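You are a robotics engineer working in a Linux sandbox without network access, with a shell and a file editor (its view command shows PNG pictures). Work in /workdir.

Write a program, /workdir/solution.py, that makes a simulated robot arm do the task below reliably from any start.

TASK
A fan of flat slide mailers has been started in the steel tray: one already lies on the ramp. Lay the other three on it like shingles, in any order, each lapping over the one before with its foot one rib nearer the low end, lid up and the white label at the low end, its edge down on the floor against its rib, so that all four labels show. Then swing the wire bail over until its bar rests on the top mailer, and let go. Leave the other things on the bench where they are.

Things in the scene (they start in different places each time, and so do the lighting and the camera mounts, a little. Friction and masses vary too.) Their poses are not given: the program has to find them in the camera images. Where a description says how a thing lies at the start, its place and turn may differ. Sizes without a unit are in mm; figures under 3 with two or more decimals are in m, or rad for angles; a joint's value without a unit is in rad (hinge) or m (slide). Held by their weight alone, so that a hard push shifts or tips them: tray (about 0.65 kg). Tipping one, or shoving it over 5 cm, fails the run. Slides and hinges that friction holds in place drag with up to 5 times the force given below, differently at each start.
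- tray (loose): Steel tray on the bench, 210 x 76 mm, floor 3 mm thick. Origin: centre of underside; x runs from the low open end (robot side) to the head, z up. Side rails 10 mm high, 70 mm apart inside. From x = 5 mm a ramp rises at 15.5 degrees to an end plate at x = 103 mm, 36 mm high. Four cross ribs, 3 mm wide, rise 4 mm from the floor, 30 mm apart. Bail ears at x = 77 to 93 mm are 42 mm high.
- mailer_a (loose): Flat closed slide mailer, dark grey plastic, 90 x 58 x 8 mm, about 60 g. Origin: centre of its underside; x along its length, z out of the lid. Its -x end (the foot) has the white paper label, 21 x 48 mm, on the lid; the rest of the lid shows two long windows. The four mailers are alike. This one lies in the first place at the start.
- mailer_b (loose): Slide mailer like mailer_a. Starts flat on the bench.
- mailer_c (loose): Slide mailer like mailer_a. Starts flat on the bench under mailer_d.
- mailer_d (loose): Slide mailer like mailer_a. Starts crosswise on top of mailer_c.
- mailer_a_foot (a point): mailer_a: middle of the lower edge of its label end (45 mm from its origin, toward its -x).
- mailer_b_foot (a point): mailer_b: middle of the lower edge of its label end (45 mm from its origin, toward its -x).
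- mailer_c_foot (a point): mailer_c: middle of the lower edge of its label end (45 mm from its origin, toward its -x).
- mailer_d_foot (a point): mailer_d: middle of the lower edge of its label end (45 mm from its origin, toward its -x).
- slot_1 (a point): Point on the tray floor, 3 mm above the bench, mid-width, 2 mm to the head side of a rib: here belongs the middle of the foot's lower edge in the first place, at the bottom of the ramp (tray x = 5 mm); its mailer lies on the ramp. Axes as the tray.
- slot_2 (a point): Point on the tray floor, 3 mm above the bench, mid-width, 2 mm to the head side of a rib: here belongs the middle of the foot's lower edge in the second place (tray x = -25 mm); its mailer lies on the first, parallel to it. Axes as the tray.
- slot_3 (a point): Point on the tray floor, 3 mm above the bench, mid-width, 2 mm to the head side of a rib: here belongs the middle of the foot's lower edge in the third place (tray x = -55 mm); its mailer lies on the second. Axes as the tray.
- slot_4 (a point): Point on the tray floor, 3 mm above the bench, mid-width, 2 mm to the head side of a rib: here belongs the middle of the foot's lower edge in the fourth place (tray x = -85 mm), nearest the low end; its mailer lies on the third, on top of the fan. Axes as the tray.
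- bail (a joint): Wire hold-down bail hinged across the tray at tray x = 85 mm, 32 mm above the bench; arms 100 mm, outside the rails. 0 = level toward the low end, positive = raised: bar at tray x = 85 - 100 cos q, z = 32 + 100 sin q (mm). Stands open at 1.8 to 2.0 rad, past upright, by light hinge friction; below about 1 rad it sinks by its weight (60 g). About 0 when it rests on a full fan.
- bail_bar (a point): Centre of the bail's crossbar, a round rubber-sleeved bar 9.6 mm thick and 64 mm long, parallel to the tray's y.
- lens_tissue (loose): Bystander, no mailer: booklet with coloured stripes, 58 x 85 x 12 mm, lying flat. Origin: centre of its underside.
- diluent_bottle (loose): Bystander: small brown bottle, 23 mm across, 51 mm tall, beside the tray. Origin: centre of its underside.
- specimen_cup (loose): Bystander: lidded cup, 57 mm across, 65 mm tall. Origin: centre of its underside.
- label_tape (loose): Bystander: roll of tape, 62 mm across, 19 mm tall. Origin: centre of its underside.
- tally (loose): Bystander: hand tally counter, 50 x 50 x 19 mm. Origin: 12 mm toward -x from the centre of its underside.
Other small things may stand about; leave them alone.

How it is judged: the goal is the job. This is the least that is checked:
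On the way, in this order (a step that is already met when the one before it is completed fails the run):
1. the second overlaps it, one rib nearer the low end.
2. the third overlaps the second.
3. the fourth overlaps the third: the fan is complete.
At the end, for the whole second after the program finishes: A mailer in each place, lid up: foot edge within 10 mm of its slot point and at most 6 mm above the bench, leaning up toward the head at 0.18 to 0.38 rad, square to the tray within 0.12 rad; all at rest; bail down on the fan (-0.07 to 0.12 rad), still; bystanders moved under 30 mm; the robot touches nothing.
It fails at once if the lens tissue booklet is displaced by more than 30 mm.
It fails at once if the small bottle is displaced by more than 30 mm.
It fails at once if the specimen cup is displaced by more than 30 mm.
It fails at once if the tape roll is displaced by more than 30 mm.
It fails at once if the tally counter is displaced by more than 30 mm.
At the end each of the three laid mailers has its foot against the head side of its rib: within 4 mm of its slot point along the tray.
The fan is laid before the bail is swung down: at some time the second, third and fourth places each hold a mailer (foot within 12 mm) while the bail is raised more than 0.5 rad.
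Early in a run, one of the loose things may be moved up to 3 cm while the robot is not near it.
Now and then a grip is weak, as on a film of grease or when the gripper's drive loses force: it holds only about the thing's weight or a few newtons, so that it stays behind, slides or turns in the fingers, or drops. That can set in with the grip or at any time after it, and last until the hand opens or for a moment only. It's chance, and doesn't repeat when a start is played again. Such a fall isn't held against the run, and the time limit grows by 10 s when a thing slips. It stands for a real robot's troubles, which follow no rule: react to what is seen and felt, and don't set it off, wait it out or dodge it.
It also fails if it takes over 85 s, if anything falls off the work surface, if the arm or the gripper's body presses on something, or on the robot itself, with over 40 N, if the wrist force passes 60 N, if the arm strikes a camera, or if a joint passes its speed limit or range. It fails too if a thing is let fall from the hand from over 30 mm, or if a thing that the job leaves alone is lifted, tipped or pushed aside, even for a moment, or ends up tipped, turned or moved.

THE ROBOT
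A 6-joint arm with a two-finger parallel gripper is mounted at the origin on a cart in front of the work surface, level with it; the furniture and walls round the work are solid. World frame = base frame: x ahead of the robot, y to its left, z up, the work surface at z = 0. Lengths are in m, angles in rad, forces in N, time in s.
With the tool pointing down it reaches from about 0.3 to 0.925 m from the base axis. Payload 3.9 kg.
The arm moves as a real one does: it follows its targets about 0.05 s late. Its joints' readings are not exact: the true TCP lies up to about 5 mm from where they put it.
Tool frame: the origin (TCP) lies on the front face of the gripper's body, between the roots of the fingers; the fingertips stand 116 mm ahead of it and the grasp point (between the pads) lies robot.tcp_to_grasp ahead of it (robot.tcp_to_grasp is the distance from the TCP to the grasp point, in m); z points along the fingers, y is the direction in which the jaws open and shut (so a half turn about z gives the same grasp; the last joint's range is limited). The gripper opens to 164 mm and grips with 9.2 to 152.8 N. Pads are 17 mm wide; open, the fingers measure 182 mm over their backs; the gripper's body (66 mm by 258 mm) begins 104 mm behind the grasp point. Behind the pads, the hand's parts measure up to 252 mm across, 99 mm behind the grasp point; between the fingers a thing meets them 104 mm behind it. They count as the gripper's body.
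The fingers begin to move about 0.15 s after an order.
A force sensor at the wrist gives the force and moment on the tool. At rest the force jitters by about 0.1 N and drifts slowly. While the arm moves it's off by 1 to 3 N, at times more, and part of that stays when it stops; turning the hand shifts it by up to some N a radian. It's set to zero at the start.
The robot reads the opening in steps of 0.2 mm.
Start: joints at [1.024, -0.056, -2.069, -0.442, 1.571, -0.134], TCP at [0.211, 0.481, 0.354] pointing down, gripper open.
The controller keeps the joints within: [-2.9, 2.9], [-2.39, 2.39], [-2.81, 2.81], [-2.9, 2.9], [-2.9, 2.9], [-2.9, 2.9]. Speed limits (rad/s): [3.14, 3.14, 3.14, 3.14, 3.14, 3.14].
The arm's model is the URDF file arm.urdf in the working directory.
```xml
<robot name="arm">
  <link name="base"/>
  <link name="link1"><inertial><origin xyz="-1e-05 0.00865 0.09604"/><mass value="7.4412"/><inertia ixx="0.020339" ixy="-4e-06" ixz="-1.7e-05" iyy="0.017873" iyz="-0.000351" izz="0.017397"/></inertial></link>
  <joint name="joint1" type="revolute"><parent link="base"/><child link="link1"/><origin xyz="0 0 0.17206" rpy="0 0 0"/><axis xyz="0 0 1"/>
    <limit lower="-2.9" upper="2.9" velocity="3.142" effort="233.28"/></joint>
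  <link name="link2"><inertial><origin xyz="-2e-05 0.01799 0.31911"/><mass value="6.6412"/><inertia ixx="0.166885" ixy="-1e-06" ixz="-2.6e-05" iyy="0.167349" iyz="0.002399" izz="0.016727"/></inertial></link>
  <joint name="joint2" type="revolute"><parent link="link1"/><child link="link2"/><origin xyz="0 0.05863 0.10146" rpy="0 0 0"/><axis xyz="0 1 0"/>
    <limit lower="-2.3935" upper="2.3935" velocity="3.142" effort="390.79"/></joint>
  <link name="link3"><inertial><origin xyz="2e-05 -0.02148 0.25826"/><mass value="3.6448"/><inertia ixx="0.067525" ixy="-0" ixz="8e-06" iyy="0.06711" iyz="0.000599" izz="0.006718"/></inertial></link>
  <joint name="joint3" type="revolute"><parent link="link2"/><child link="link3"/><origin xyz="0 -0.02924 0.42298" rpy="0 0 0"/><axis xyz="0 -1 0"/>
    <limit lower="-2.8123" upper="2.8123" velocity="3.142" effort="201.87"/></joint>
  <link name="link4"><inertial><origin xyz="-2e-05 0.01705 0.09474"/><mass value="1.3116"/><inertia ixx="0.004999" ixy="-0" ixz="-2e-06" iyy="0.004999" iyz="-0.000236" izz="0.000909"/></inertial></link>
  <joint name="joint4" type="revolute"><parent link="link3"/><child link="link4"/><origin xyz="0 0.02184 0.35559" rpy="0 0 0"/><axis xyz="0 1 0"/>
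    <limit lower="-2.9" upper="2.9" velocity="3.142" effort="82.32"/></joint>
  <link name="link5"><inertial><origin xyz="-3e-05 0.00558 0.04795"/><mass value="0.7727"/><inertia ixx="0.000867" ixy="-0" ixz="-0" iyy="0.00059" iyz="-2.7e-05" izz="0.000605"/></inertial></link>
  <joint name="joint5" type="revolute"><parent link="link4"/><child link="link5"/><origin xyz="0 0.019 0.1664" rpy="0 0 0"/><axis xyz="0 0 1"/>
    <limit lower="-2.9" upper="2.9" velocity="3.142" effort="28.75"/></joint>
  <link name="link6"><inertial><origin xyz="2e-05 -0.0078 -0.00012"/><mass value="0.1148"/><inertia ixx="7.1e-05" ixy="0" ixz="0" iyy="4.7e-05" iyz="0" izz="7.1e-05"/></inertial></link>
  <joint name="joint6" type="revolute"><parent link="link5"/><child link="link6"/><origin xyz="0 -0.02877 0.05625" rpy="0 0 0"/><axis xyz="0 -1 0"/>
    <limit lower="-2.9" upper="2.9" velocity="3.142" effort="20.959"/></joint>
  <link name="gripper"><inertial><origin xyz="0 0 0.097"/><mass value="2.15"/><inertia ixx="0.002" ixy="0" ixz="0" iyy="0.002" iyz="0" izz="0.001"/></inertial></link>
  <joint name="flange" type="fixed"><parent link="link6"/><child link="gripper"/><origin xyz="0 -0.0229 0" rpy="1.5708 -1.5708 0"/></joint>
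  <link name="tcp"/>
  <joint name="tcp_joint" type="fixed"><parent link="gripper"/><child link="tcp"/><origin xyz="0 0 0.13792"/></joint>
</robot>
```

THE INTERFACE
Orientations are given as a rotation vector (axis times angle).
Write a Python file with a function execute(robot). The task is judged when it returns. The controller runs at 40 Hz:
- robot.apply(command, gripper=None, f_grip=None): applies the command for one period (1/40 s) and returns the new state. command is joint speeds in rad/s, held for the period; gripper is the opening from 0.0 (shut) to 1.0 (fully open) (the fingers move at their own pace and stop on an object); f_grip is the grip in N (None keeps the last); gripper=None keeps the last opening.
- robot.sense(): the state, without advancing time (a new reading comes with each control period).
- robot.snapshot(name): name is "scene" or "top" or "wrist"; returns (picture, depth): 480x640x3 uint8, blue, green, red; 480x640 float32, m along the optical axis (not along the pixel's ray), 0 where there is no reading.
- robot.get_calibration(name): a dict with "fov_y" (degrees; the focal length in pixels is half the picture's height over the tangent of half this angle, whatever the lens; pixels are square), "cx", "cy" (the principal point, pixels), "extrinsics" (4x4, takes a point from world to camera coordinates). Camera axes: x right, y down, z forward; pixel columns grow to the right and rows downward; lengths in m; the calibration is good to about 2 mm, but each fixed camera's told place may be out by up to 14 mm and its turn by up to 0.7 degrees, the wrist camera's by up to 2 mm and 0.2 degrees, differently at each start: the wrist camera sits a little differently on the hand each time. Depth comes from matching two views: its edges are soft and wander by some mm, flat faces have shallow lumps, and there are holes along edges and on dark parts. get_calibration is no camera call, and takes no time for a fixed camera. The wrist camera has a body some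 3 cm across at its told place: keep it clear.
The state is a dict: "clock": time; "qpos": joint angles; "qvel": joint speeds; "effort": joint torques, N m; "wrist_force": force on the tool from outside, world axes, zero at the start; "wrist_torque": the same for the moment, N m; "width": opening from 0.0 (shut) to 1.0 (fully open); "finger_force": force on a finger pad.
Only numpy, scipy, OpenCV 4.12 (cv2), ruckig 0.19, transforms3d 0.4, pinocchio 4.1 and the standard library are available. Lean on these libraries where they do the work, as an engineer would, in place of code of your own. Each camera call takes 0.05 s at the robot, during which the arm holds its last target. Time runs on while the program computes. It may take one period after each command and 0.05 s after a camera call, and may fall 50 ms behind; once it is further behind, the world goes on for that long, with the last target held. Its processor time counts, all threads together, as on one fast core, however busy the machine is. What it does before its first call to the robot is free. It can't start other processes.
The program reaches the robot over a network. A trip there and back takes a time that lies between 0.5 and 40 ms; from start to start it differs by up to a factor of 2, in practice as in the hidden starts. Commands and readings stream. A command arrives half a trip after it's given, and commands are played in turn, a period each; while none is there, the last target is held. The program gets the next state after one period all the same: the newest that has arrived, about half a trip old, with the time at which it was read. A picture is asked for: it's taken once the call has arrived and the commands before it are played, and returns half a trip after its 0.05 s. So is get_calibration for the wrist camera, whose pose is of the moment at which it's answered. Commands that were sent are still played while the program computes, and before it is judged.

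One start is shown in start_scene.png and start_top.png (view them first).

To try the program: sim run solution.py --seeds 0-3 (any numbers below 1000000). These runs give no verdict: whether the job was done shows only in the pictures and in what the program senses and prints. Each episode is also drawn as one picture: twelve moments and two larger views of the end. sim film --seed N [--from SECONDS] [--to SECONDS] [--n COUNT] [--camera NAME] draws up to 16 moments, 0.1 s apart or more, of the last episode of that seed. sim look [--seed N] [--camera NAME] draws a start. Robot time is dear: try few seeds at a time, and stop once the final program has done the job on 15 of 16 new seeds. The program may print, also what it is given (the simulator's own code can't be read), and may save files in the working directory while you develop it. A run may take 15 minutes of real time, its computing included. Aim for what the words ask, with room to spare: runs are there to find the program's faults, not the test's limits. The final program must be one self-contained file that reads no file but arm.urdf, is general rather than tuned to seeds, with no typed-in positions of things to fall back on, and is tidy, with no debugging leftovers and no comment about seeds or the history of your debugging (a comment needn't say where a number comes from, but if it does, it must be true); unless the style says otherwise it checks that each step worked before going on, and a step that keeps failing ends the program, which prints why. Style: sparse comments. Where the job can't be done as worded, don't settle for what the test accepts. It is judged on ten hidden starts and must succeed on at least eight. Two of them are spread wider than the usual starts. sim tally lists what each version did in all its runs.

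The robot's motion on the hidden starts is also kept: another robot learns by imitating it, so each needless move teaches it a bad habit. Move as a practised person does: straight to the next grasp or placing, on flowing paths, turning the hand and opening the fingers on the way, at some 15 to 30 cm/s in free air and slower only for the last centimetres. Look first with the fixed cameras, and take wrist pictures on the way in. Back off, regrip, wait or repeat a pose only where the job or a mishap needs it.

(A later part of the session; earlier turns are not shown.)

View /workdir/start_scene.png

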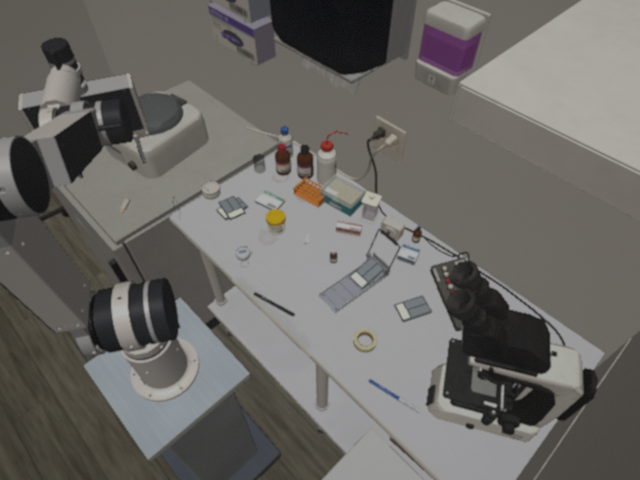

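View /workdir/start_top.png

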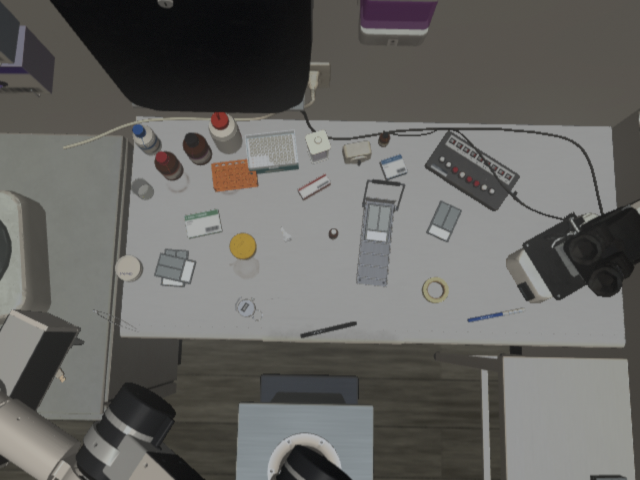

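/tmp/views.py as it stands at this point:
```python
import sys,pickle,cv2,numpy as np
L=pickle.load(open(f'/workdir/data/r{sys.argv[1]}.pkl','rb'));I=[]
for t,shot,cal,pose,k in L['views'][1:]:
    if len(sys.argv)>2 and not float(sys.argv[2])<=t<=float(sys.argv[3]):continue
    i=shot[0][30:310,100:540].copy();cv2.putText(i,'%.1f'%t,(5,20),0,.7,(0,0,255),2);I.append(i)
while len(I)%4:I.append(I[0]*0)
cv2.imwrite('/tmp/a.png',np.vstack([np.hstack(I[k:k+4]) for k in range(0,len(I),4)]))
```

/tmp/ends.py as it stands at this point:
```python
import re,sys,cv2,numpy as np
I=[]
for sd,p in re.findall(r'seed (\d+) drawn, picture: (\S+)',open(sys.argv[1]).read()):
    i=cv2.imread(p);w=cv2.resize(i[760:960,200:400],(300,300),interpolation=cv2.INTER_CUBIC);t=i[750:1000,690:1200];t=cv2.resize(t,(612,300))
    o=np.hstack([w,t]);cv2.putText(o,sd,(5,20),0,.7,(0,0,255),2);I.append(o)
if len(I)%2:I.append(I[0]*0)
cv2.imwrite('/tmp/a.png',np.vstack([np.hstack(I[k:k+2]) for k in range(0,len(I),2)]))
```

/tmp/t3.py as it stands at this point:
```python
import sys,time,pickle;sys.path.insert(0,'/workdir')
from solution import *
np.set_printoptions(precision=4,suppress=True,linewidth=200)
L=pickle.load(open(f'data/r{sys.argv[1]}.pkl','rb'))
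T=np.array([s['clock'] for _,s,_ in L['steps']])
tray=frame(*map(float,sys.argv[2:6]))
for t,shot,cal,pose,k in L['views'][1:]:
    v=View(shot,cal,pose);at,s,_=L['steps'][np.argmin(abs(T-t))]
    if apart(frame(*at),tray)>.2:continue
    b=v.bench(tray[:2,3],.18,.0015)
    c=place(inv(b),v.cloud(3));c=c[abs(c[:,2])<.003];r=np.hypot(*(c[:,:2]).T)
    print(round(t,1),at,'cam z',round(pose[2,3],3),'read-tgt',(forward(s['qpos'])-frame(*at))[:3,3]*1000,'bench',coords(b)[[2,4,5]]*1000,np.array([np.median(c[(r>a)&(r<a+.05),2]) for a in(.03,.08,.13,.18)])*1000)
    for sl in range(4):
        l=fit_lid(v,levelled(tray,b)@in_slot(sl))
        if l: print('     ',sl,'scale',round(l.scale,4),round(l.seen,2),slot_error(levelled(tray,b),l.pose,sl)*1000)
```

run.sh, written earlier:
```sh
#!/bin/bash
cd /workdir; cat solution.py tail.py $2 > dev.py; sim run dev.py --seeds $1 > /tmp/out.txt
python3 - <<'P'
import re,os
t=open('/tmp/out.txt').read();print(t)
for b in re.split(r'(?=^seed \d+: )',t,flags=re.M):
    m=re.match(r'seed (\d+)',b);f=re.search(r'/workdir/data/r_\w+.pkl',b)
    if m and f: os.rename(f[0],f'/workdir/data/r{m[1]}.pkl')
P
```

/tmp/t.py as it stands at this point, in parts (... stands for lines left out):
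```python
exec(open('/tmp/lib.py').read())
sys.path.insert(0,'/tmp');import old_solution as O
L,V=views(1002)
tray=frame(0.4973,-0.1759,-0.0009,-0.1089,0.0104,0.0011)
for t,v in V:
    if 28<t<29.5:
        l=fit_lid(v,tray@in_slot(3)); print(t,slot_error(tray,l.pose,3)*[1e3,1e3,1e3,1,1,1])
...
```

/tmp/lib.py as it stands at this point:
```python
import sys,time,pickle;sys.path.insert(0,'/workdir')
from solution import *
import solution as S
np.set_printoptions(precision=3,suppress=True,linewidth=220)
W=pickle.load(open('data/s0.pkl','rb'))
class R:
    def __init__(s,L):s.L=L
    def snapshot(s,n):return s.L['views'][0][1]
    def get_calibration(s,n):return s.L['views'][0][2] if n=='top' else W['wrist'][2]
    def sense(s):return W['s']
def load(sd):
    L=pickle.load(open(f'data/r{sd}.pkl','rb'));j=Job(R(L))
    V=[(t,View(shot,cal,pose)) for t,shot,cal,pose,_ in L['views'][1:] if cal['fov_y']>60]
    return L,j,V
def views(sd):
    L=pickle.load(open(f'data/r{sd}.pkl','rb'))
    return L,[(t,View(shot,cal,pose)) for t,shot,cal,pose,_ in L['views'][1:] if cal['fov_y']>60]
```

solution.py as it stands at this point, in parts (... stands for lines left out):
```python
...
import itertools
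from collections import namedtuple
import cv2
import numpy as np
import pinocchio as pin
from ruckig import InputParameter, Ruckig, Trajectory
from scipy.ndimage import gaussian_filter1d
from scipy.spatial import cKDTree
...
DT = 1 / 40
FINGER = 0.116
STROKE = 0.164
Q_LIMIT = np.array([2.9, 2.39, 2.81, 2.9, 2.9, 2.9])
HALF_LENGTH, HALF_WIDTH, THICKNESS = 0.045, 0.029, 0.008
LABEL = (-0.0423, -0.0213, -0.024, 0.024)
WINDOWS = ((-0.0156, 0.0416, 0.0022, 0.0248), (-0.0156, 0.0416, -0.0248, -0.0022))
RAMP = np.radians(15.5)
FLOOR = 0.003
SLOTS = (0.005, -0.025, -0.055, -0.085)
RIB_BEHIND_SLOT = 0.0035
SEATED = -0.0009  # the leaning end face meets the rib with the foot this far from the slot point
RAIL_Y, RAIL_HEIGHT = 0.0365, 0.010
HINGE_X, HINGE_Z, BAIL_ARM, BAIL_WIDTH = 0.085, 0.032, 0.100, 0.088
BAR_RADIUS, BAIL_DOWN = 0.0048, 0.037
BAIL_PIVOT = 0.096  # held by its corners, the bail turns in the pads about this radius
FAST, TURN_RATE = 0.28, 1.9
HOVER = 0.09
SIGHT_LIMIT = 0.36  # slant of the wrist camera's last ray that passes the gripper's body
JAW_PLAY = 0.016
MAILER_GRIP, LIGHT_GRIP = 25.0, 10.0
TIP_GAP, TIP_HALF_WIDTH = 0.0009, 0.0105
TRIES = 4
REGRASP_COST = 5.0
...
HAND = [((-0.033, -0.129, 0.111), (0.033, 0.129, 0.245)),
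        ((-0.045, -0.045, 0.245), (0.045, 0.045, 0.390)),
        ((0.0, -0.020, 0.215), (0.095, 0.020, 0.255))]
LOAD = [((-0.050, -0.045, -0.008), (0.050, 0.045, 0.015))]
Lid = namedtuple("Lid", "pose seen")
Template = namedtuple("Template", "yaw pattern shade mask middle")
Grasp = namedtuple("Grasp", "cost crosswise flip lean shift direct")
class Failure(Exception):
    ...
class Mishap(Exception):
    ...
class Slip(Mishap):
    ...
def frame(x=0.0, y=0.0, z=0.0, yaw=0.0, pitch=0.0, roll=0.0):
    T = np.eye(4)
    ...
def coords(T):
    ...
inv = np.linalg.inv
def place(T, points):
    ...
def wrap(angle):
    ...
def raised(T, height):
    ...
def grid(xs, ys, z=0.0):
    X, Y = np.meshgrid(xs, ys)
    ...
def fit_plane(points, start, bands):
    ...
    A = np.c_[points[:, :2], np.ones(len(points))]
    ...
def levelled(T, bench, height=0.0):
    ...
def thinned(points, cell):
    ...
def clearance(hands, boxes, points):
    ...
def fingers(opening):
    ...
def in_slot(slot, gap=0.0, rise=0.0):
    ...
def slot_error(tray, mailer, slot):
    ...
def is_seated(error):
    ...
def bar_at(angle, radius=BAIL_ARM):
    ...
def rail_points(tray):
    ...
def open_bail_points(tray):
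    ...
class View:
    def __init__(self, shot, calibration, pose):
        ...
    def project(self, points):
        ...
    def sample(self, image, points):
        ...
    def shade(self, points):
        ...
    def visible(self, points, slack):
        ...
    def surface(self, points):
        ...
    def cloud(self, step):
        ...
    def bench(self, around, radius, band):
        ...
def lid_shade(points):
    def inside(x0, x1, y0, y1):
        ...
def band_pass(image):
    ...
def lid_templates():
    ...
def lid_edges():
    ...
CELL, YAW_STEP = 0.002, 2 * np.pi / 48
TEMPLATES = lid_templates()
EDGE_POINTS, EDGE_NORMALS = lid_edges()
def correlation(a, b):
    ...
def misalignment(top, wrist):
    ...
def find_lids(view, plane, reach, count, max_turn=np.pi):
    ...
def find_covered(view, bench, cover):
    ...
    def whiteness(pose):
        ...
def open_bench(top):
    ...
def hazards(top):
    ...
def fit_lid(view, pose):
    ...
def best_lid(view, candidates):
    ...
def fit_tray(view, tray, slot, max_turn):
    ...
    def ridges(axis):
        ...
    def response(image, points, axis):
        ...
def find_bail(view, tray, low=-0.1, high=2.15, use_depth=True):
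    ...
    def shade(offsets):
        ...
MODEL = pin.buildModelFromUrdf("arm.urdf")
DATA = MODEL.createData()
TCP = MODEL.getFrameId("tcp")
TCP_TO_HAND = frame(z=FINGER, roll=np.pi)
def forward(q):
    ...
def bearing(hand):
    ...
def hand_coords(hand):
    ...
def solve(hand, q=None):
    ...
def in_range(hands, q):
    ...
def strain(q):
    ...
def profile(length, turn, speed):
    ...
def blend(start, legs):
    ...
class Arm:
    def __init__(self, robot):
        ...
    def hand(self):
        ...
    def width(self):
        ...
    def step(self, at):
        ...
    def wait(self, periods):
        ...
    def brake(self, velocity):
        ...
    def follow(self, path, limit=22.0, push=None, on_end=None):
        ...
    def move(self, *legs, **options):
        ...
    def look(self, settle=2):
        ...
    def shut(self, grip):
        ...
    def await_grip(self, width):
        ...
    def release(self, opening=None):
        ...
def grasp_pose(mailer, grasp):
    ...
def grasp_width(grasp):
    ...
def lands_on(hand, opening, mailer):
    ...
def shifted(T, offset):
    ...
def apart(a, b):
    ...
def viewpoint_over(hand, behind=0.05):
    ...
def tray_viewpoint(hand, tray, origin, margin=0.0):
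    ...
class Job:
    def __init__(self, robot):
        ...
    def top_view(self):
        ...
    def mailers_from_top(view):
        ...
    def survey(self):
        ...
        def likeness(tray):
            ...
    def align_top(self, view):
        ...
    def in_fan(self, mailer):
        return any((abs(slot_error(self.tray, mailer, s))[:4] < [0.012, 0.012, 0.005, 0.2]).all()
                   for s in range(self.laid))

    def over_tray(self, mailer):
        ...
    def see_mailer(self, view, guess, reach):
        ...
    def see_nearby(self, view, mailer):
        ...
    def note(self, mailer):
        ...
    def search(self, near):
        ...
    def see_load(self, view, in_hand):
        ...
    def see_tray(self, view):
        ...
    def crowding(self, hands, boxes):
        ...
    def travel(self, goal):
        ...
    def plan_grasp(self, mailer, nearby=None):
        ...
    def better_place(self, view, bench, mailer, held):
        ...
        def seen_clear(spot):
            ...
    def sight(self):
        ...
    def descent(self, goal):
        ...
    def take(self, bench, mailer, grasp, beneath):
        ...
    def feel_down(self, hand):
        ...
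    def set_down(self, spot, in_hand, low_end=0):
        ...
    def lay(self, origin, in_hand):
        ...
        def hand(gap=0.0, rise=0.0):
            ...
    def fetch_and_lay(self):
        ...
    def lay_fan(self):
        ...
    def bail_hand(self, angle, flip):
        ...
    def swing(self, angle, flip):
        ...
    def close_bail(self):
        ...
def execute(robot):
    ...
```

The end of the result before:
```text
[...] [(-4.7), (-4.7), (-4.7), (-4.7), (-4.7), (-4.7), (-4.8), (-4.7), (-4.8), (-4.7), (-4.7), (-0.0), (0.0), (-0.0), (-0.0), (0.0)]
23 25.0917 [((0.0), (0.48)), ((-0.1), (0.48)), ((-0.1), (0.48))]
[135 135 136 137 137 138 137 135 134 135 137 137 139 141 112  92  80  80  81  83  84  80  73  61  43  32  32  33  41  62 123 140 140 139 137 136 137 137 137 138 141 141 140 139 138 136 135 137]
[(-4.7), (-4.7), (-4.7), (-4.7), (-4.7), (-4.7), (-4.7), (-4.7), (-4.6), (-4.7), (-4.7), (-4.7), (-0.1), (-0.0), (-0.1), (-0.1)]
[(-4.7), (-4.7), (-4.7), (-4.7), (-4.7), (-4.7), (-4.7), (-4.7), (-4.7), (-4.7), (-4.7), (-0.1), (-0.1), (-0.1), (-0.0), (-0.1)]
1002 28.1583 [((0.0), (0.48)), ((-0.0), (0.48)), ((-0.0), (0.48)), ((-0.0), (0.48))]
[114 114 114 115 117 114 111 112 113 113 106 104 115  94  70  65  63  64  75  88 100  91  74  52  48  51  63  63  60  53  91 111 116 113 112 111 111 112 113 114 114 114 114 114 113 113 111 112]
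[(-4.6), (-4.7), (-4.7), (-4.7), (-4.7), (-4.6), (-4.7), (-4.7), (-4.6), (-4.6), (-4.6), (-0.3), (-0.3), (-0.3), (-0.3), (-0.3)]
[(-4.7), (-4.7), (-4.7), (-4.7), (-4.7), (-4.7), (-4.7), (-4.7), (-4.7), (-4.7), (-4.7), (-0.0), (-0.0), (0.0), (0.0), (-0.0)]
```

```bash
cd /workdir && ./run.sh 1001 && python3 /tmp/views.py 1001 14 40
```

View /tmp/a.png

```text
seed 1001: ran (39.1 s, 1.52 s of it while the program computed)
  peaks (forces smoothed over 0.04 s; joint_speed as a share of its limit): {'wrist_N': 15.72, 'joint_speed': 0.7}
  printed:
      4.0 sight [ 0.4374 -0.3741  0.0053  0.2065  0.0079  0.0048] h 8.18 [4.58 1.   1.   0.05 0.   0.  ] shift [0.006 0.02 ]
      4.0 beneath [ 0.4456 -0.3744 -1.2334]
      4.0 spot [ 0.4399 -0.12   -0.0029  0.2065 -0.      0.    ]
      6.4 grip 89.6 25.0
     11.2 sight [ 0.4389 -0.1222 -0.0016  0.2082  0.0081  0.0028] h 0.08 [0.03 0.   0.   0.17 0.   1.  ] shift [0.006 0.018]
     13.6 felt False -0.87
     13.7 grip 57.5 25.0
     14.8 tray True [ 0.5294 -0.2469 -0.0032  0.0912  0.0103  0.0015] [1.04, -0.5, -0.356, 0.0, -0.003, 0.0]
     14.8 load [1.202, -1.771, 1.15, 0.003, 0.0, -0.0]
     17.2 laid [-0.067, 0.635, 0.56, -0.001, 0.003, 0.002]
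     19.5 sight [ 0.5738 -0.3514 -0.0022  0.5532  0.0043  0.0088] h 0.1 [0.45 0.   1.   0.17 0.   1.  ] shift [0.006 0.018]
     21.1 grip 57.5 25.0
     22.2 tray True [ 0.5301 -0.2449 -0.0023  0.0912  0.006   0.0038] [0.654, 1.648, -0.033, -0.002, 0.001, -0.0]
     22.2 load [0.167, -1.446, 0.037, 0.004, 0.0, -0.0]
     24.7 laid [1.558, -0.122, -0.273, 0.002, 0.005, -0.002]
     26.5 sight [ 0.4452 -0.3747 -0.003  -1.2728  0.0062 -0.0082] h 0.24 [ 1.35  0.    0.   -0.1   0.    1.  ] shift [0.006 0.018]
     28.1 grip 57.5 25.0
     29.7 tray True [ 0.5287 -0.2465 -0.0042  0.0908  0.0065  0.0029] [0.315, 0.8, 0.114, -0.002, 0.003, -0.004]
     29.7 load [-0.287, -0.376, -0.255, 0.0, 0.0, 0.0]
     32.2 laid [0.309, -0.802, 0.246, 0.004, 0.006, -0.002]
     33.7 bail [0.9691 1.802 ]
     34.6 grip 87.6 10.0
     37.6 bail [1.3776 0.032 ]
    done: the fan is laid and the bail is down
     37.6 fan [[-7.144, -0.868, 21.274, 0.019], None, [-4.786, -1.056, 0.811, 0.007]]
     37.6 /workdir/data/r_0662c350.pkl
seed 1001 drawn, picture: /workdir/pics/film_61_1001.png
1 run
```

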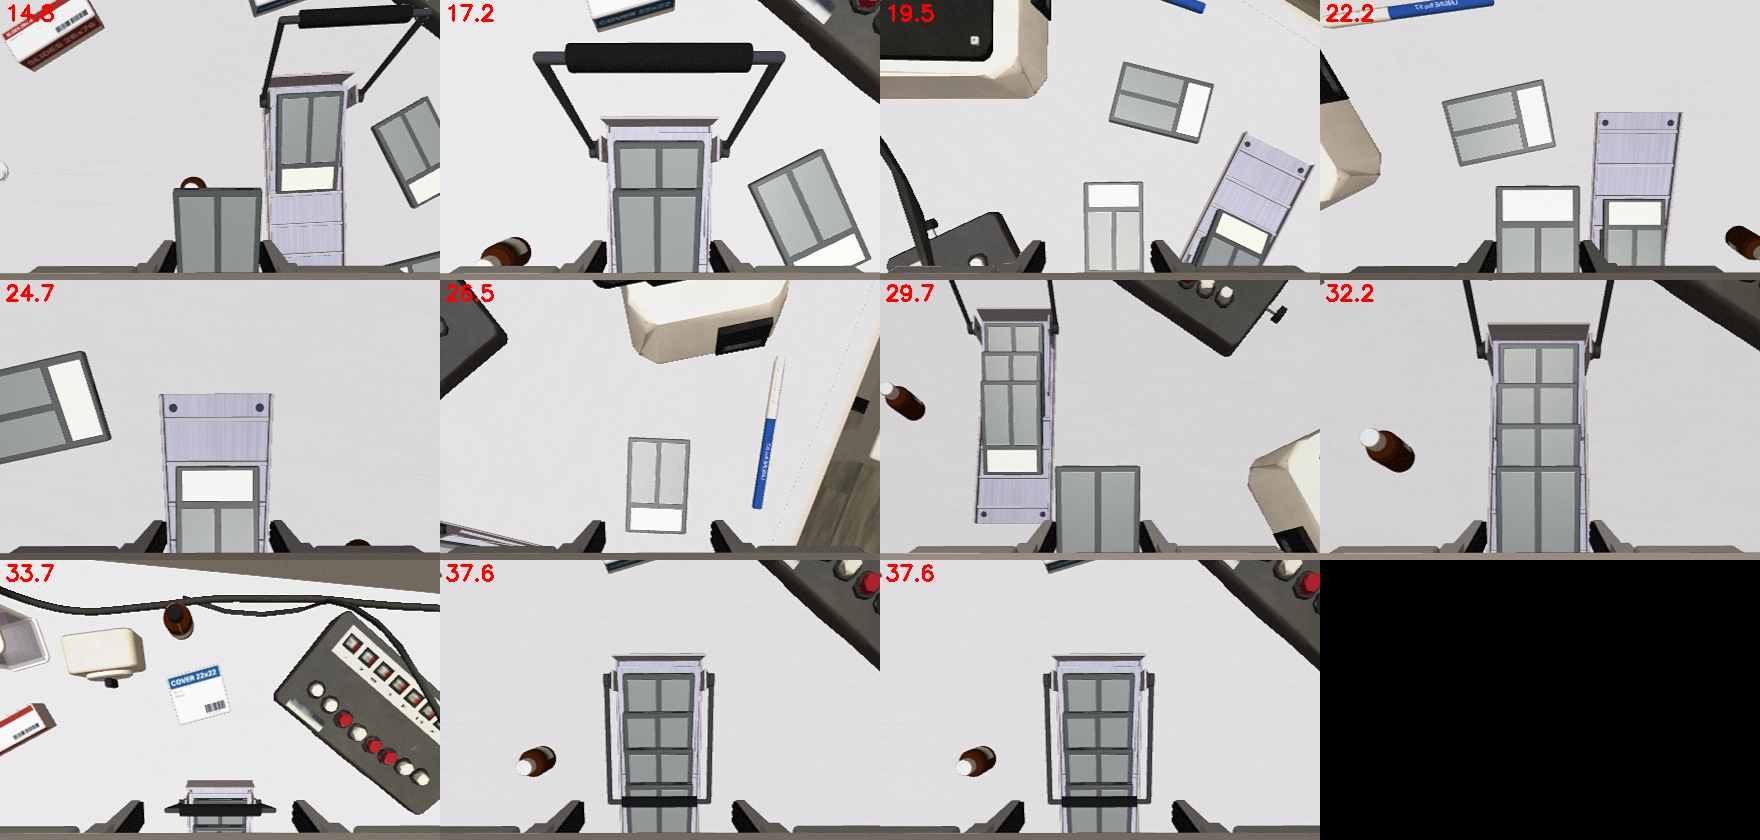

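```bash
cd /workdir && sim run solution.py --seeds 1010-1017 | tee /tmp/f2.txt; python3 /tmp/ends.py /tmp/f2.txt
```

View /tmp/a.png

```text
seed 1010: ran (36.01 s, 1.01 s of it while the program computed)
  peaks (forces smoothed over 0.04 s; joint_speed as a share of its limit): {'wrist_N': 11.17, 'joint_speed': 0.64}
  printed:
    place 2: the grip slipped
    done: the fan is laid and the bail is down
seed 1011: ran (33.1 s, 0.65 s of it while the program computed)
  peaks (forces smoothed over 0.04 s; joint_speed as a share of its limit): {'wrist_N': 11.67, 'joint_speed': 0.6}
  printed:
    done: the fan is laid and the bail is down
seed 1012: ran (43.03 s, 1.55 s of it while the program computed)
  peaks (forces smoothed over 0.04 s; joint_speed as a share of its limit): {'wrist_N': 8.69, 'joint_speed': 0.6}
  printed:
    done: the fan is laid and the bail is down
seed 1013: ran (35.23 s, 0.74 s of it while the program computed)
  peaks (forces smoothed over 0.04 s; joint_speed as a share of its limit): {'wrist_N': 8.27, 'joint_speed': 0.54}
  printed:
    done: the fan is laid and the bail is down
seed 1014: ran (34.25 s, 0.78 s of it while the program computed)
  peaks (forces smoothed over 0.04 s; joint_speed as a share of its limit): {'wrist_N': 9.99, 'joint_speed': 0.48}
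  printed:
    done: the fan is laid and the bail is down
seed 1015: ran (33.11 s, 0.72 s of it while the program computed)
  peaks (forces smoothed over 0.04 s; joint_speed as a share of its limit): {'wrist_N': 6.02, 'joint_speed': 0.66}
  printed:
    done: the fan is laid and the bail is down
seed 1016: ran (31.69 s, 1.11 s of it while the program computed)
  peaks (forces smoothed over 0.04 s; joint_speed as a share of its limit): {'wrist_N': 11.95, 'joint_speed': 0.8}
  printed:
    done: the fan is laid and the bail is down
seed 1017: ran (31.47 s, 0.76 s of it while the program computed)
  peaks (forces smoothed over 0.04 s; joint_speed as a share of its limit): {'wrist_N': 8.43, 'joint_speed': 0.58}
  printed:
    done: the fan is laid and the bail is down
seed 1010 drawn, picture: /workdir/pics/film_69_1010.png
seed 1011 drawn, picture: /workdir/pics/film_69_1011.png
seed 1012 drawn, picture: /workdir/pics/film_69_1012.png
seed 1013 drawn, picture: /workdir/pics/film_69_1013.png
seed 1014 drawn, picture: /workdir/pics/film_69_1014.png
seed 1015 drawn, picture: /workdir/pics/film_69_1015.png
seed 1016 drawn, picture: /workdir/pics/film_69_1016.png
seed 1017 drawn, picture: /workdir/pics/film_69_1017.png
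8 run
```

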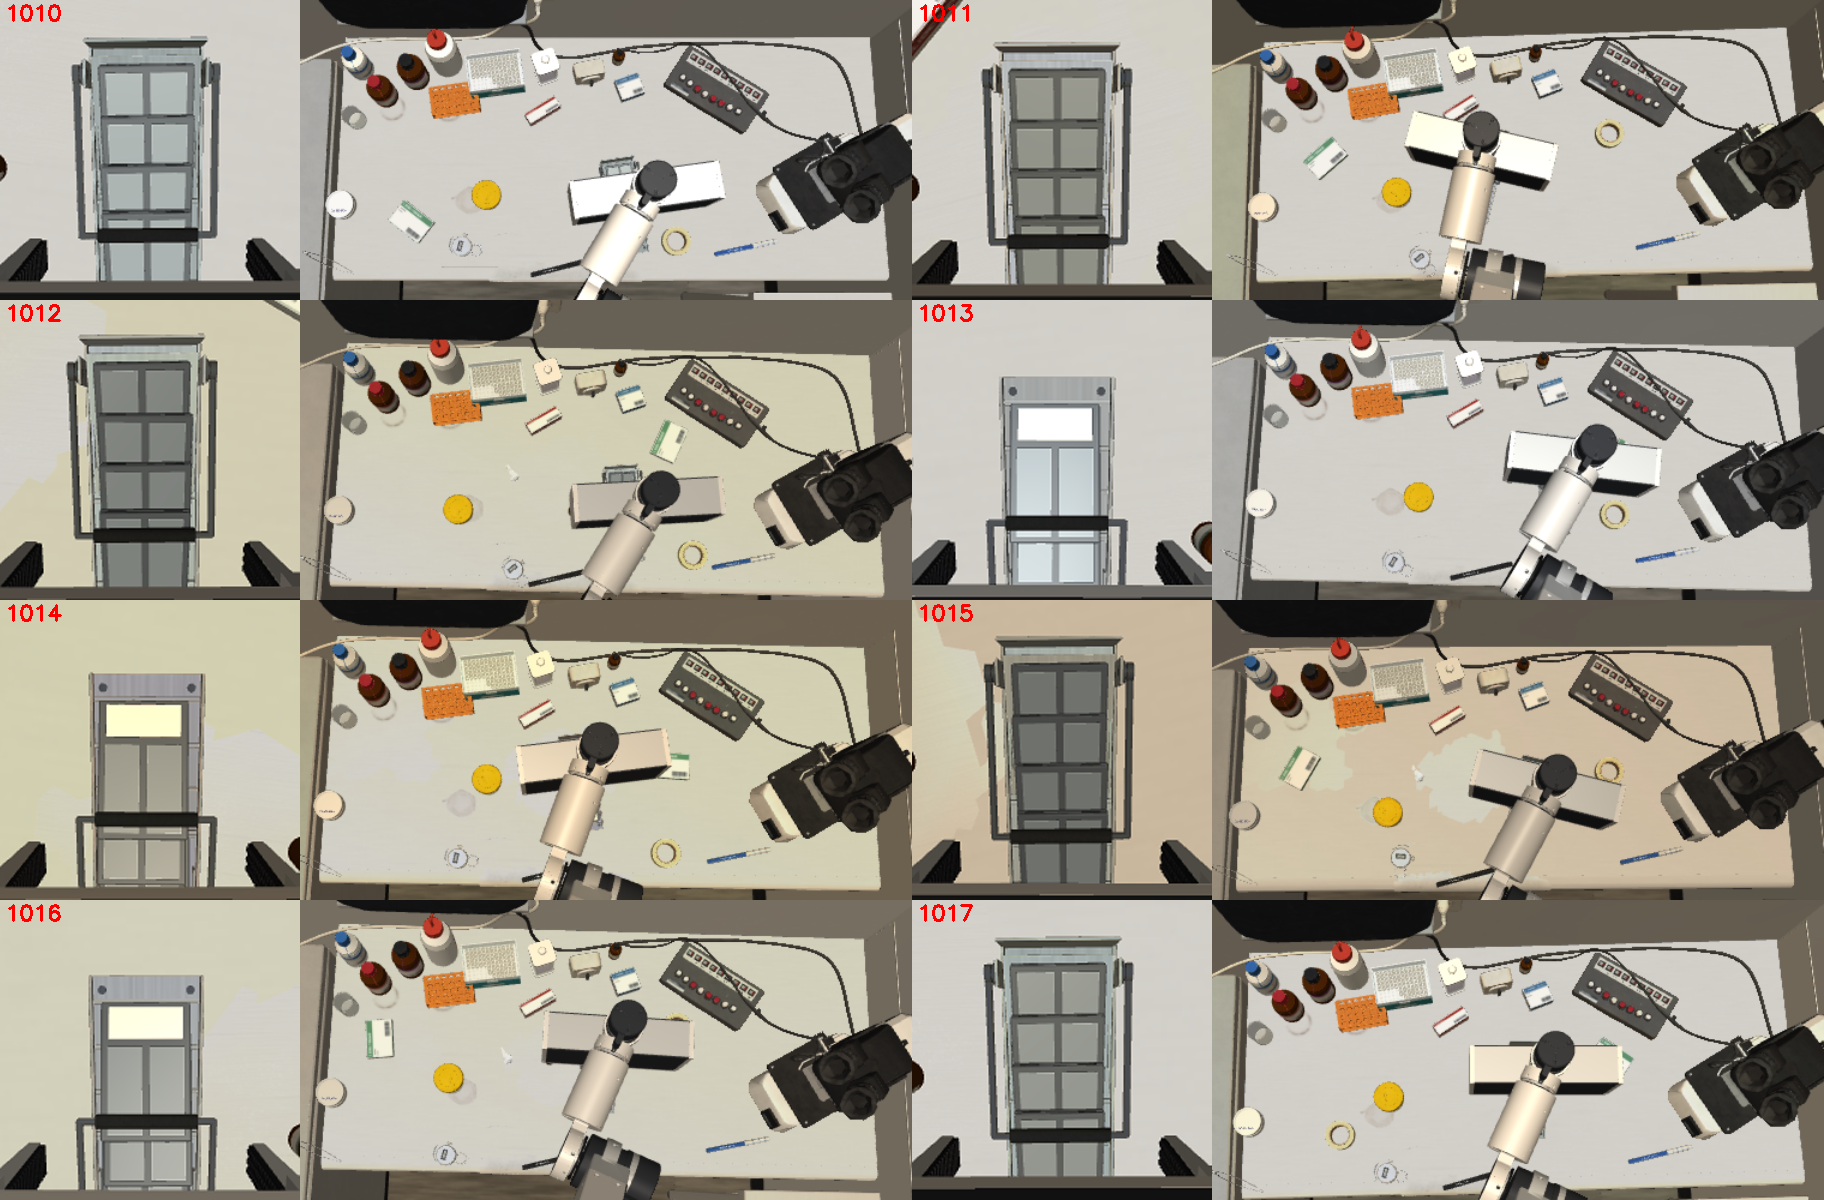

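```bash
cd /workdir && sim run solution.py --seeds 1018-1025 | tee /tmp/f3.txt; python3 /tmp/ends.py /tmp/f3.txt; sim tally | tail -3
```

View /tmp/a.png

```text
seed 1018: ran (32.75 s, 0.97 s of it while the program computed)
  peaks (forces smoothed over 0.04 s; joint_speed as a share of its limit): {'wrist_N': 8.5, 'joint_speed': 0.71}
  printed:
    done: the fan is laid and the bail is down
seed 1019: ran (32.08 s, 1.23 s of it while the program computed)
  peaks (forces smoothed over 0.04 s; joint_speed as a share of its limit): {'wrist_N': 12.22, 'joint_speed': 0.69}
  printed:
    done: the fan is laid and the bail is down
seed 1020: ran (33.87 s, 1.02 s of it while the program computed)
  peaks (forces smoothed over 0.04 s; joint_speed as a share of its limit): {'wrist_N': 7.88, 'joint_speed': 0.71}
  printed:
    done: the fan is laid and the bail is down
seed 1021: ran (41.56 s, 1.23 s of it while the program computed)
  peaks (forces smoothed over 0.04 s; joint_speed as a share of its limit): {'wrist_N': 10.82, 'joint_speed': 0.63}
  printed:
    done: the fan is laid and the bail is down
seed 1022: ran (24.82 s, 1.45 s of it while the program computed)
  peaks (forces smoothed over 0.04 s; joint_speed as a share of its limit): {'wrist_N': 6.31, 'joint_speed': 0.62}
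  printed:
    place 2: the grip slipped
    stopped: the tray's ribs are not to be seen
seed 1023: ran (30.45 s, 0.58 s of it while the program computed)
  peaks (forces smoothed over 0.04 s; joint_speed as a share of its limit): {'wrist_N': 15.01, 'joint_speed': 0.65}
  printed:
    done: the fan is laid and the bail is down
seed 1024: ran (31.92 s, 0.74 s of it while the program computed)
  peaks (forces smoothed over 0.04 s; joint_speed as a share of its limit): {'wrist_N': 17.17, 'joint_speed': 0.71}
  printed:
    done: the fan is laid and the bail is down
seed 1025: ran (37.13 s, 0.92 s of it while the program computed)
  peaks (forces smoothed over 0.04 s; joint_speed as a share of its limit): {'wrist_N': 14.4, 'joint_speed': 0.65}
  printed:
    done: the fan is laid and the bail is down
seed 1018 drawn, picture: /workdir/pics/film_77_1018.png
seed 1019 drawn, picture: /workdir/pics/film_77_1019.png
seed 1020 drawn, picture: /workdir/pics/film_77_1020.png
seed 1021 drawn, picture: /workdir/pics/film_77_1021.png
seed 1022 drawn, picture: /workdir/pics/film_77_1022.png
seed 1023 drawn, picture: /workdir/pics/film_77_1023.png
seed 1024 drawn, picture: /workdir/pics/film_77_1024.png
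seed 1025 drawn, picture: /workdir/pics/film_77_1025.png
8 run
version 15, dev.py: 2 runs, on seeds 1001-1002; peak wrist force 13 N, highest fall 0 mm, largest shift of a thing to be left alone 0 mm
version 16, dev.py: 1 runs, on seeds 1001; peak wrist force 16 N, highest fall 0 mm, largest shift of a thing to be left alone 0 mm
version 17, solution.py as it stands: 16 runs, on seeds 1010-1025; peak wrist force 17 N, highest fall 22 mm, largest shift of a thing to be left alone 6 mm
```

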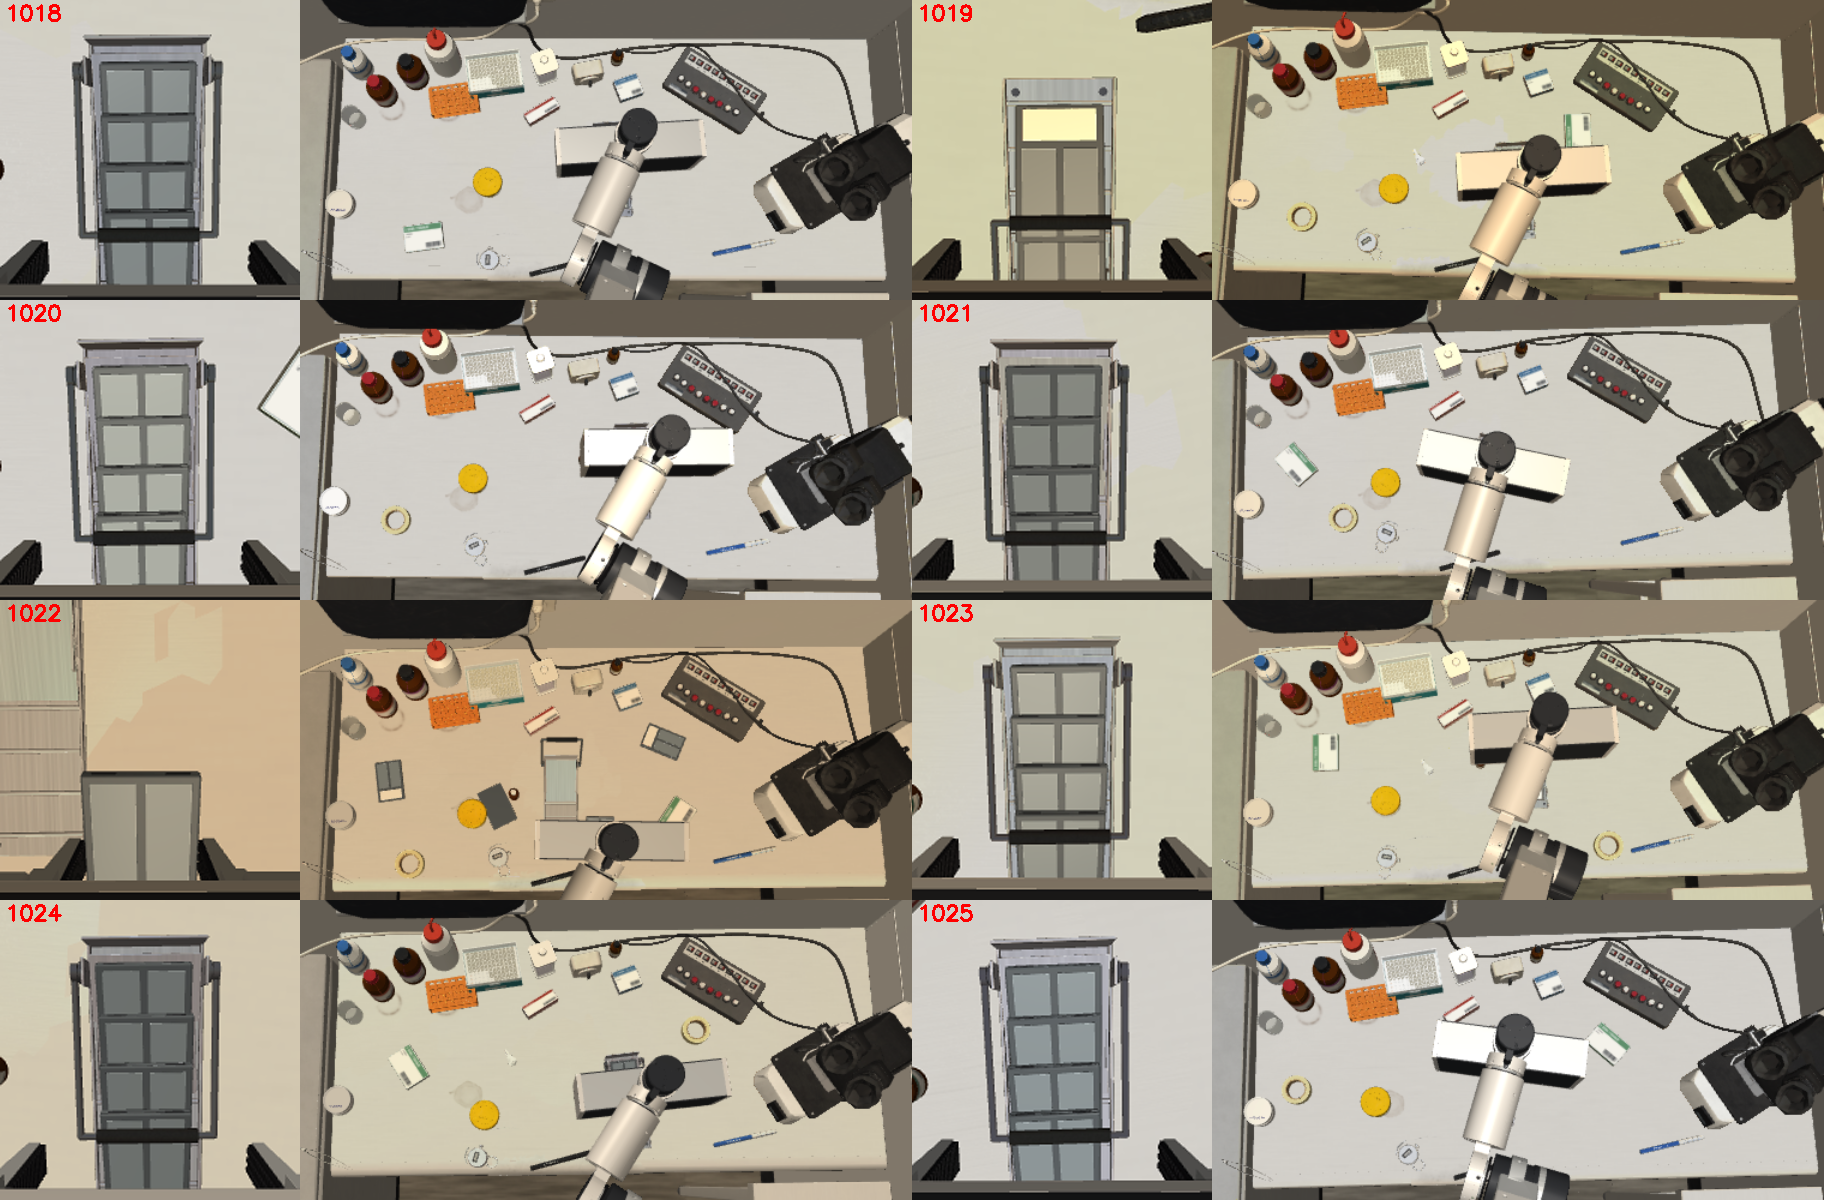

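View /workdir/pics/film_77_1022.png

```bash
cd /workdir && sim film --seed 1022 --from 5 --to 8 --n 16 --camera scene
```

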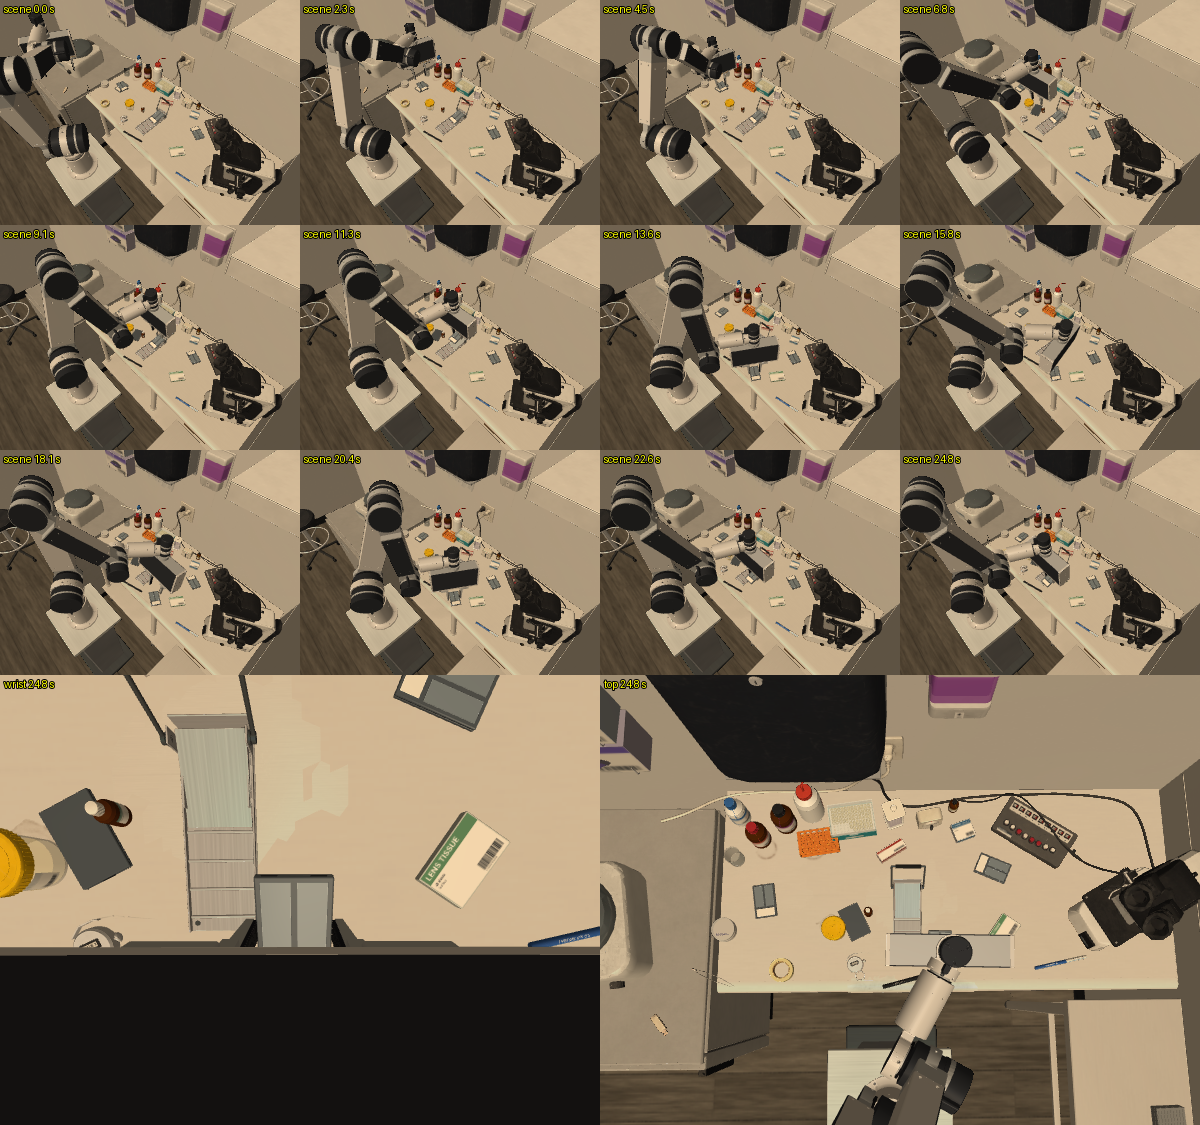

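```text
picture: /workdir/pics/part_1_1022.png
```

```bash
cd /workdir && cat inject.py; cat > /tmp/t3.py <<'E'
exec(open('/tmp/lib.py').read())
import glob,re
# top-camera tray estimate against the wrist camera's first sight of the first mailer
for sd in list(range(20,31))+[1001,1002]:
    L=pickle.load(open(f'data/r{sd}.pkl','rb'))
    j=Job.__new__(Job); j.top_shift=np.zeros(3); j.robot=R(L)
    class A: at=np.array([0.211,0.481,0.24])
    j.arm=A; j.top=j.top_view(); j.survey()
    V=[View(shot,cal,pose) for t,shot,cal,pose,_ in L['views'][1:] if cal['fov_y']>60]
    j.align_top(V[0]); j.align_top(V[1])
    e=j.tray@in_slot(0)
    for v in V[1:]:
        if np.linalg.norm(v.pose[:2,3]-e[:2,3])>0.16: continue
        l=best_lid(v,find_lids(v,e@frame(z=THICKNESS),(0.05,0.05),3,max_turn=0.55))
        if l: print(sd,slot_error(j.tray,l.pose,0)*[1e3,1e3,1e3,1,1,1]);break
E
python3 /tmp/t3.py; sim film --seed 1022 --from 0 --to 24.8 --n 2 --camera top
```

```text
_e2 = execute
class Faulty:
    def __init__(s, r):
        s.r = r; s.n = 0; s.left = 0; s.grips = 0; s.was = False; s.done = set()
        s.rng = np.random.default_rng(int(r.get_calibration('top')['extrinsics'][0, 3] * 1e7) % 100000)
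        s.t1 = s.rng.integers(25, 55); s.z = s.rng.uniform(.03, .095); s.t3 = s.rng.integers(6, 35)
    def __getattr__(s, n): return getattr(s.r, n)
    def apply(s, c, gripper=None, f_grip=None):
        a = _A[0]; j = _J[0] if _J else None
        held = bool(a.held_width); s.n = s.n + 1 if held else 0
        if held and j:
            k = None
            if j.laid == 1 and s.n == s.t1: k = 1
            if j.laid == 2 and s.n > 40 and j.over_tray(a.hand) and a.at[2] < s.z: k = 2
            if j.laid == 4 and s.n == s.t3: k = 3
            if k and k not in s.done: s.done.add(k); s.left = 4; s.w = a.held_width + .005; P('INJECT', k, a.at[:3])
        if s.left: s.left -= 1; gripper = s.w / STROKE
        return s.r.apply(c, gripper=gripper, f_grip=f_grip)
def execute(robot): _e2(Faulty(robot))
20 [-4.764 -3.045 -1.826  0.035  0.011  0.004]
21 [ 1.642 -2.813 -1.764  0.01   0.009 -0.003]
22 [ 2.942  3.62  -3.927  0.009  0.008  0.005]
23 [-0.056  0.627 -3.451  0.019  0.009  0.001]
24 [ 2.848  3.293 -2.89   0.031  0.008 -0.   ]
25 [-3.048  3.116 -2.328  0.013  0.007 -0.001]
26 [ 4.746  0.956 -1.342  0.01   0.012  0.007]
27 [-2.648  0.62  -2.136  0.009  0.008 -0.004]
28 [ 1.741  2.504 -3.051 -0.013  0.008 -0.005]
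29 [-4.066  3.983 -1.89  -0.011  0.008 -0.002]
30 [-4.162  2.789 -2.297  0.015  0.007  0.002]
1001 [ 2.215 -3.212 -2.771  0.054  0.007  0.005]
1002 [-4.357  2.24  -0.647  0.015  0.013 -0.005]
picture: /workdir/pics/part_2_1022.png
```

View /workdir/pics/part_2_1022.png

```bash
cd /workdir && python3 - <<'E'
s=open('solution.py').read()
a='''        return any((abs(slot_error(self.tray, mailer, s))[:4] < [0.012, 0.012, 0.005, 0.2]).all()
                   for s in range(self.laid))
'''
b='''        play = [0.012, 0.012, 0.005, 0.2, 0.3] if self.tray_measured else [0.045, 0.045, 0.012, 0.5, 0.07]
        return any((abs(slot_error(self.tray, mailer, s))[:5] < play).all() for s in range(self.laid))
'''
assert s.count(a)==1
open('solution.py','w').write(s.replace(a,b))
E
cat > inj2.py <<'E'
_e2 = execute
class Faulty:
    def __init__(s, r): s.r = r; s.left = 0; s.done = False
    def __getattr__(s, n): return getattr(s.r, n)
    def apply(s, c, gripper=None, f_grip=None):
        a = _A[0]; j = _J[0] if _J else None
        if a.held_width and j and not s.done and not j.tray_measured and abs((inv(j.tray) @ a.hand)[1, 3]) < 0.095:
            s.done = True; s.left = 4; s.w = a.held_width + .005; P('INJECT', a.at[:3])
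        if s.left: s.left -= 1; gripper = s.w / STROKE
        return s.r.apply(c, gripper=gripper, f_grip=f_grip)
def execute(robot): _e2(Faulty(robot))
E
./run.sh 1022 inj2.py
```

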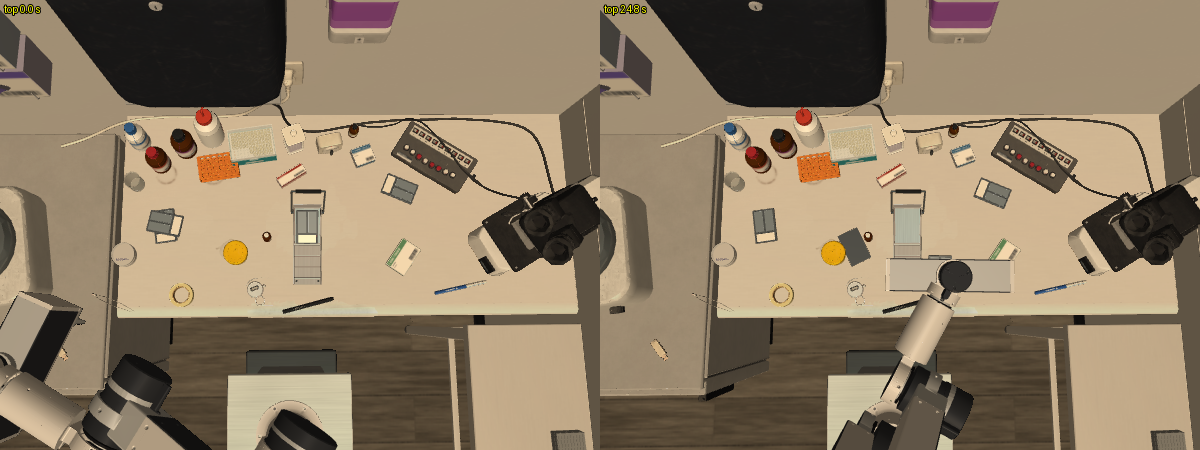

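```text
seed 1022: ran (50.88 s, 2.23 s of it while the program computed)
  peaks (forces smoothed over 0.04 s; joint_speed as a share of its limit): {'wrist_N': 7.77, 'joint_speed': 0.72}
  printed:
      2.3 sight [0.5414 0.3275 0.0061 1.3692 0.005  0.0064] h 7.97 [0.3  0.   0.   0.17 0.   1.  ] shift [-0.018  0.004]
      2.3 beneath [0.5378 0.3303 0.1911]
      4.3 felt False -0.57
      4.4 grip 57.5 25.0
    place 2: the grip slipped
      5.7 sight [0.5405 0.3296 0.0062 1.3452 0.0045 0.0068] h 8.03 [0.29 0.   0.   0.17 0.   1.  ] shift [-0.018  0.004]
      5.7 beneath [0.5365 0.3304 0.167 ]
      7.5 grip 57.5 25.0
      9.5 INJECT [0.4585 0.0435 0.0966]
      9.7 tray True [ 0.4832 -0.0491 -0.0027 -0.0074  0.0053 -0.0001] [-0.008, -0.0, -0.041, 0.0, 0.001, -0.001]
      9.7 load False
    place 2: the grip slipped
     10.5 search [ 0.4412  0.0361 -0.0022  0.0505  0.0047  0.0026]
     16.0 sight [ 0.4377  0.0341 -0.0021  0.0497  0.0133 -0.0002] h -0.09 [ 9.16  1.    0.   -0.42 -0.01  0.  ] shift [-0.018  0.004]
     16.0 spot [ 0.46   -0.16   -0.002   0.0497 -0.      0.    ]
     17.9 grip 89.1 25.0
     22.7 sight [ 0.4606 -0.1575 -0.0018  0.0375  0.0118  0.0142] h -0.56 [0.09 0.   0.   0.17 0.   1.  ] shift [-0.018  0.004]
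     24.2 grip 57.5 25.0
     25.3 tray True [ 0.4822 -0.0491 -0.0023 -0.0074  0.0064  0.0035] [-0.018, 0.943, -0.187, -0.002, -0.002, -0.004]
     25.3 load [-0.512, 2.652, -0.217, 0.001, 0.0, 0.0]
     27.9 laid [3.112, -0.522, 0.874, 0.001, 0.01, -0.0]
     29.9 sight [ 0.6236 -0.2879 -0.0024 -1.9778 -0.004  -0.0046] h 0.11 [0.52 0.   0.   0.17 0.   1.  ] shift [-0.018  0.004]
     31.5 grip 57.5 25.0
     33.4 tray True [ 0.4822 -0.0486 -0.0023 -0.0074  0.0059  0.0039] [-0.84, 0.106, -0.134, -0.0, 0.002, -0.003]
     33.4 load [3.373, -0.553, -0.11, -0.002, 0.0, 0.0]
     35.6 laid [-1.266, 0.42, -0.446, -0.001, 0.006, -0.0]
     37.8 sight [ 0.5384  0.3313 -0.0016  0.1398  0.0035  0.    ] h 0.03 [0.56 0.   0.   0.3  0.   1.  ] shift [-0.018  0.004]
     39.3 grip 57.2 25.0
     41.5 tray True [ 0.4819 -0.0488 -0.0027 -0.01    0.006   0.0009] [-0.669, 0.438, -0.198, 0.003, -0.002, -0.009]
     41.5 load [0.285, 0.248, 0.21, -0.001, 0.0, 0.0]
     44.1 laid [-1.289, -0.161, 0.336, 0.0, 0.009, 0.002]
     45.5 bail [1.4934 1.898 ]
     46.5 grip 87.6 10.0
     49.4 bail [1.6996 0.038 ]
    done: the fan is laid and the bail is down
     49.4 fan [None, None, [3.272, -0.276, 1.516, 0.013]]
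     49.4 /workdir/data/r_05c750a1.pkl
seed 1022 drawn, picture: /workdir/pics/film_78_1022.png
1 run
```

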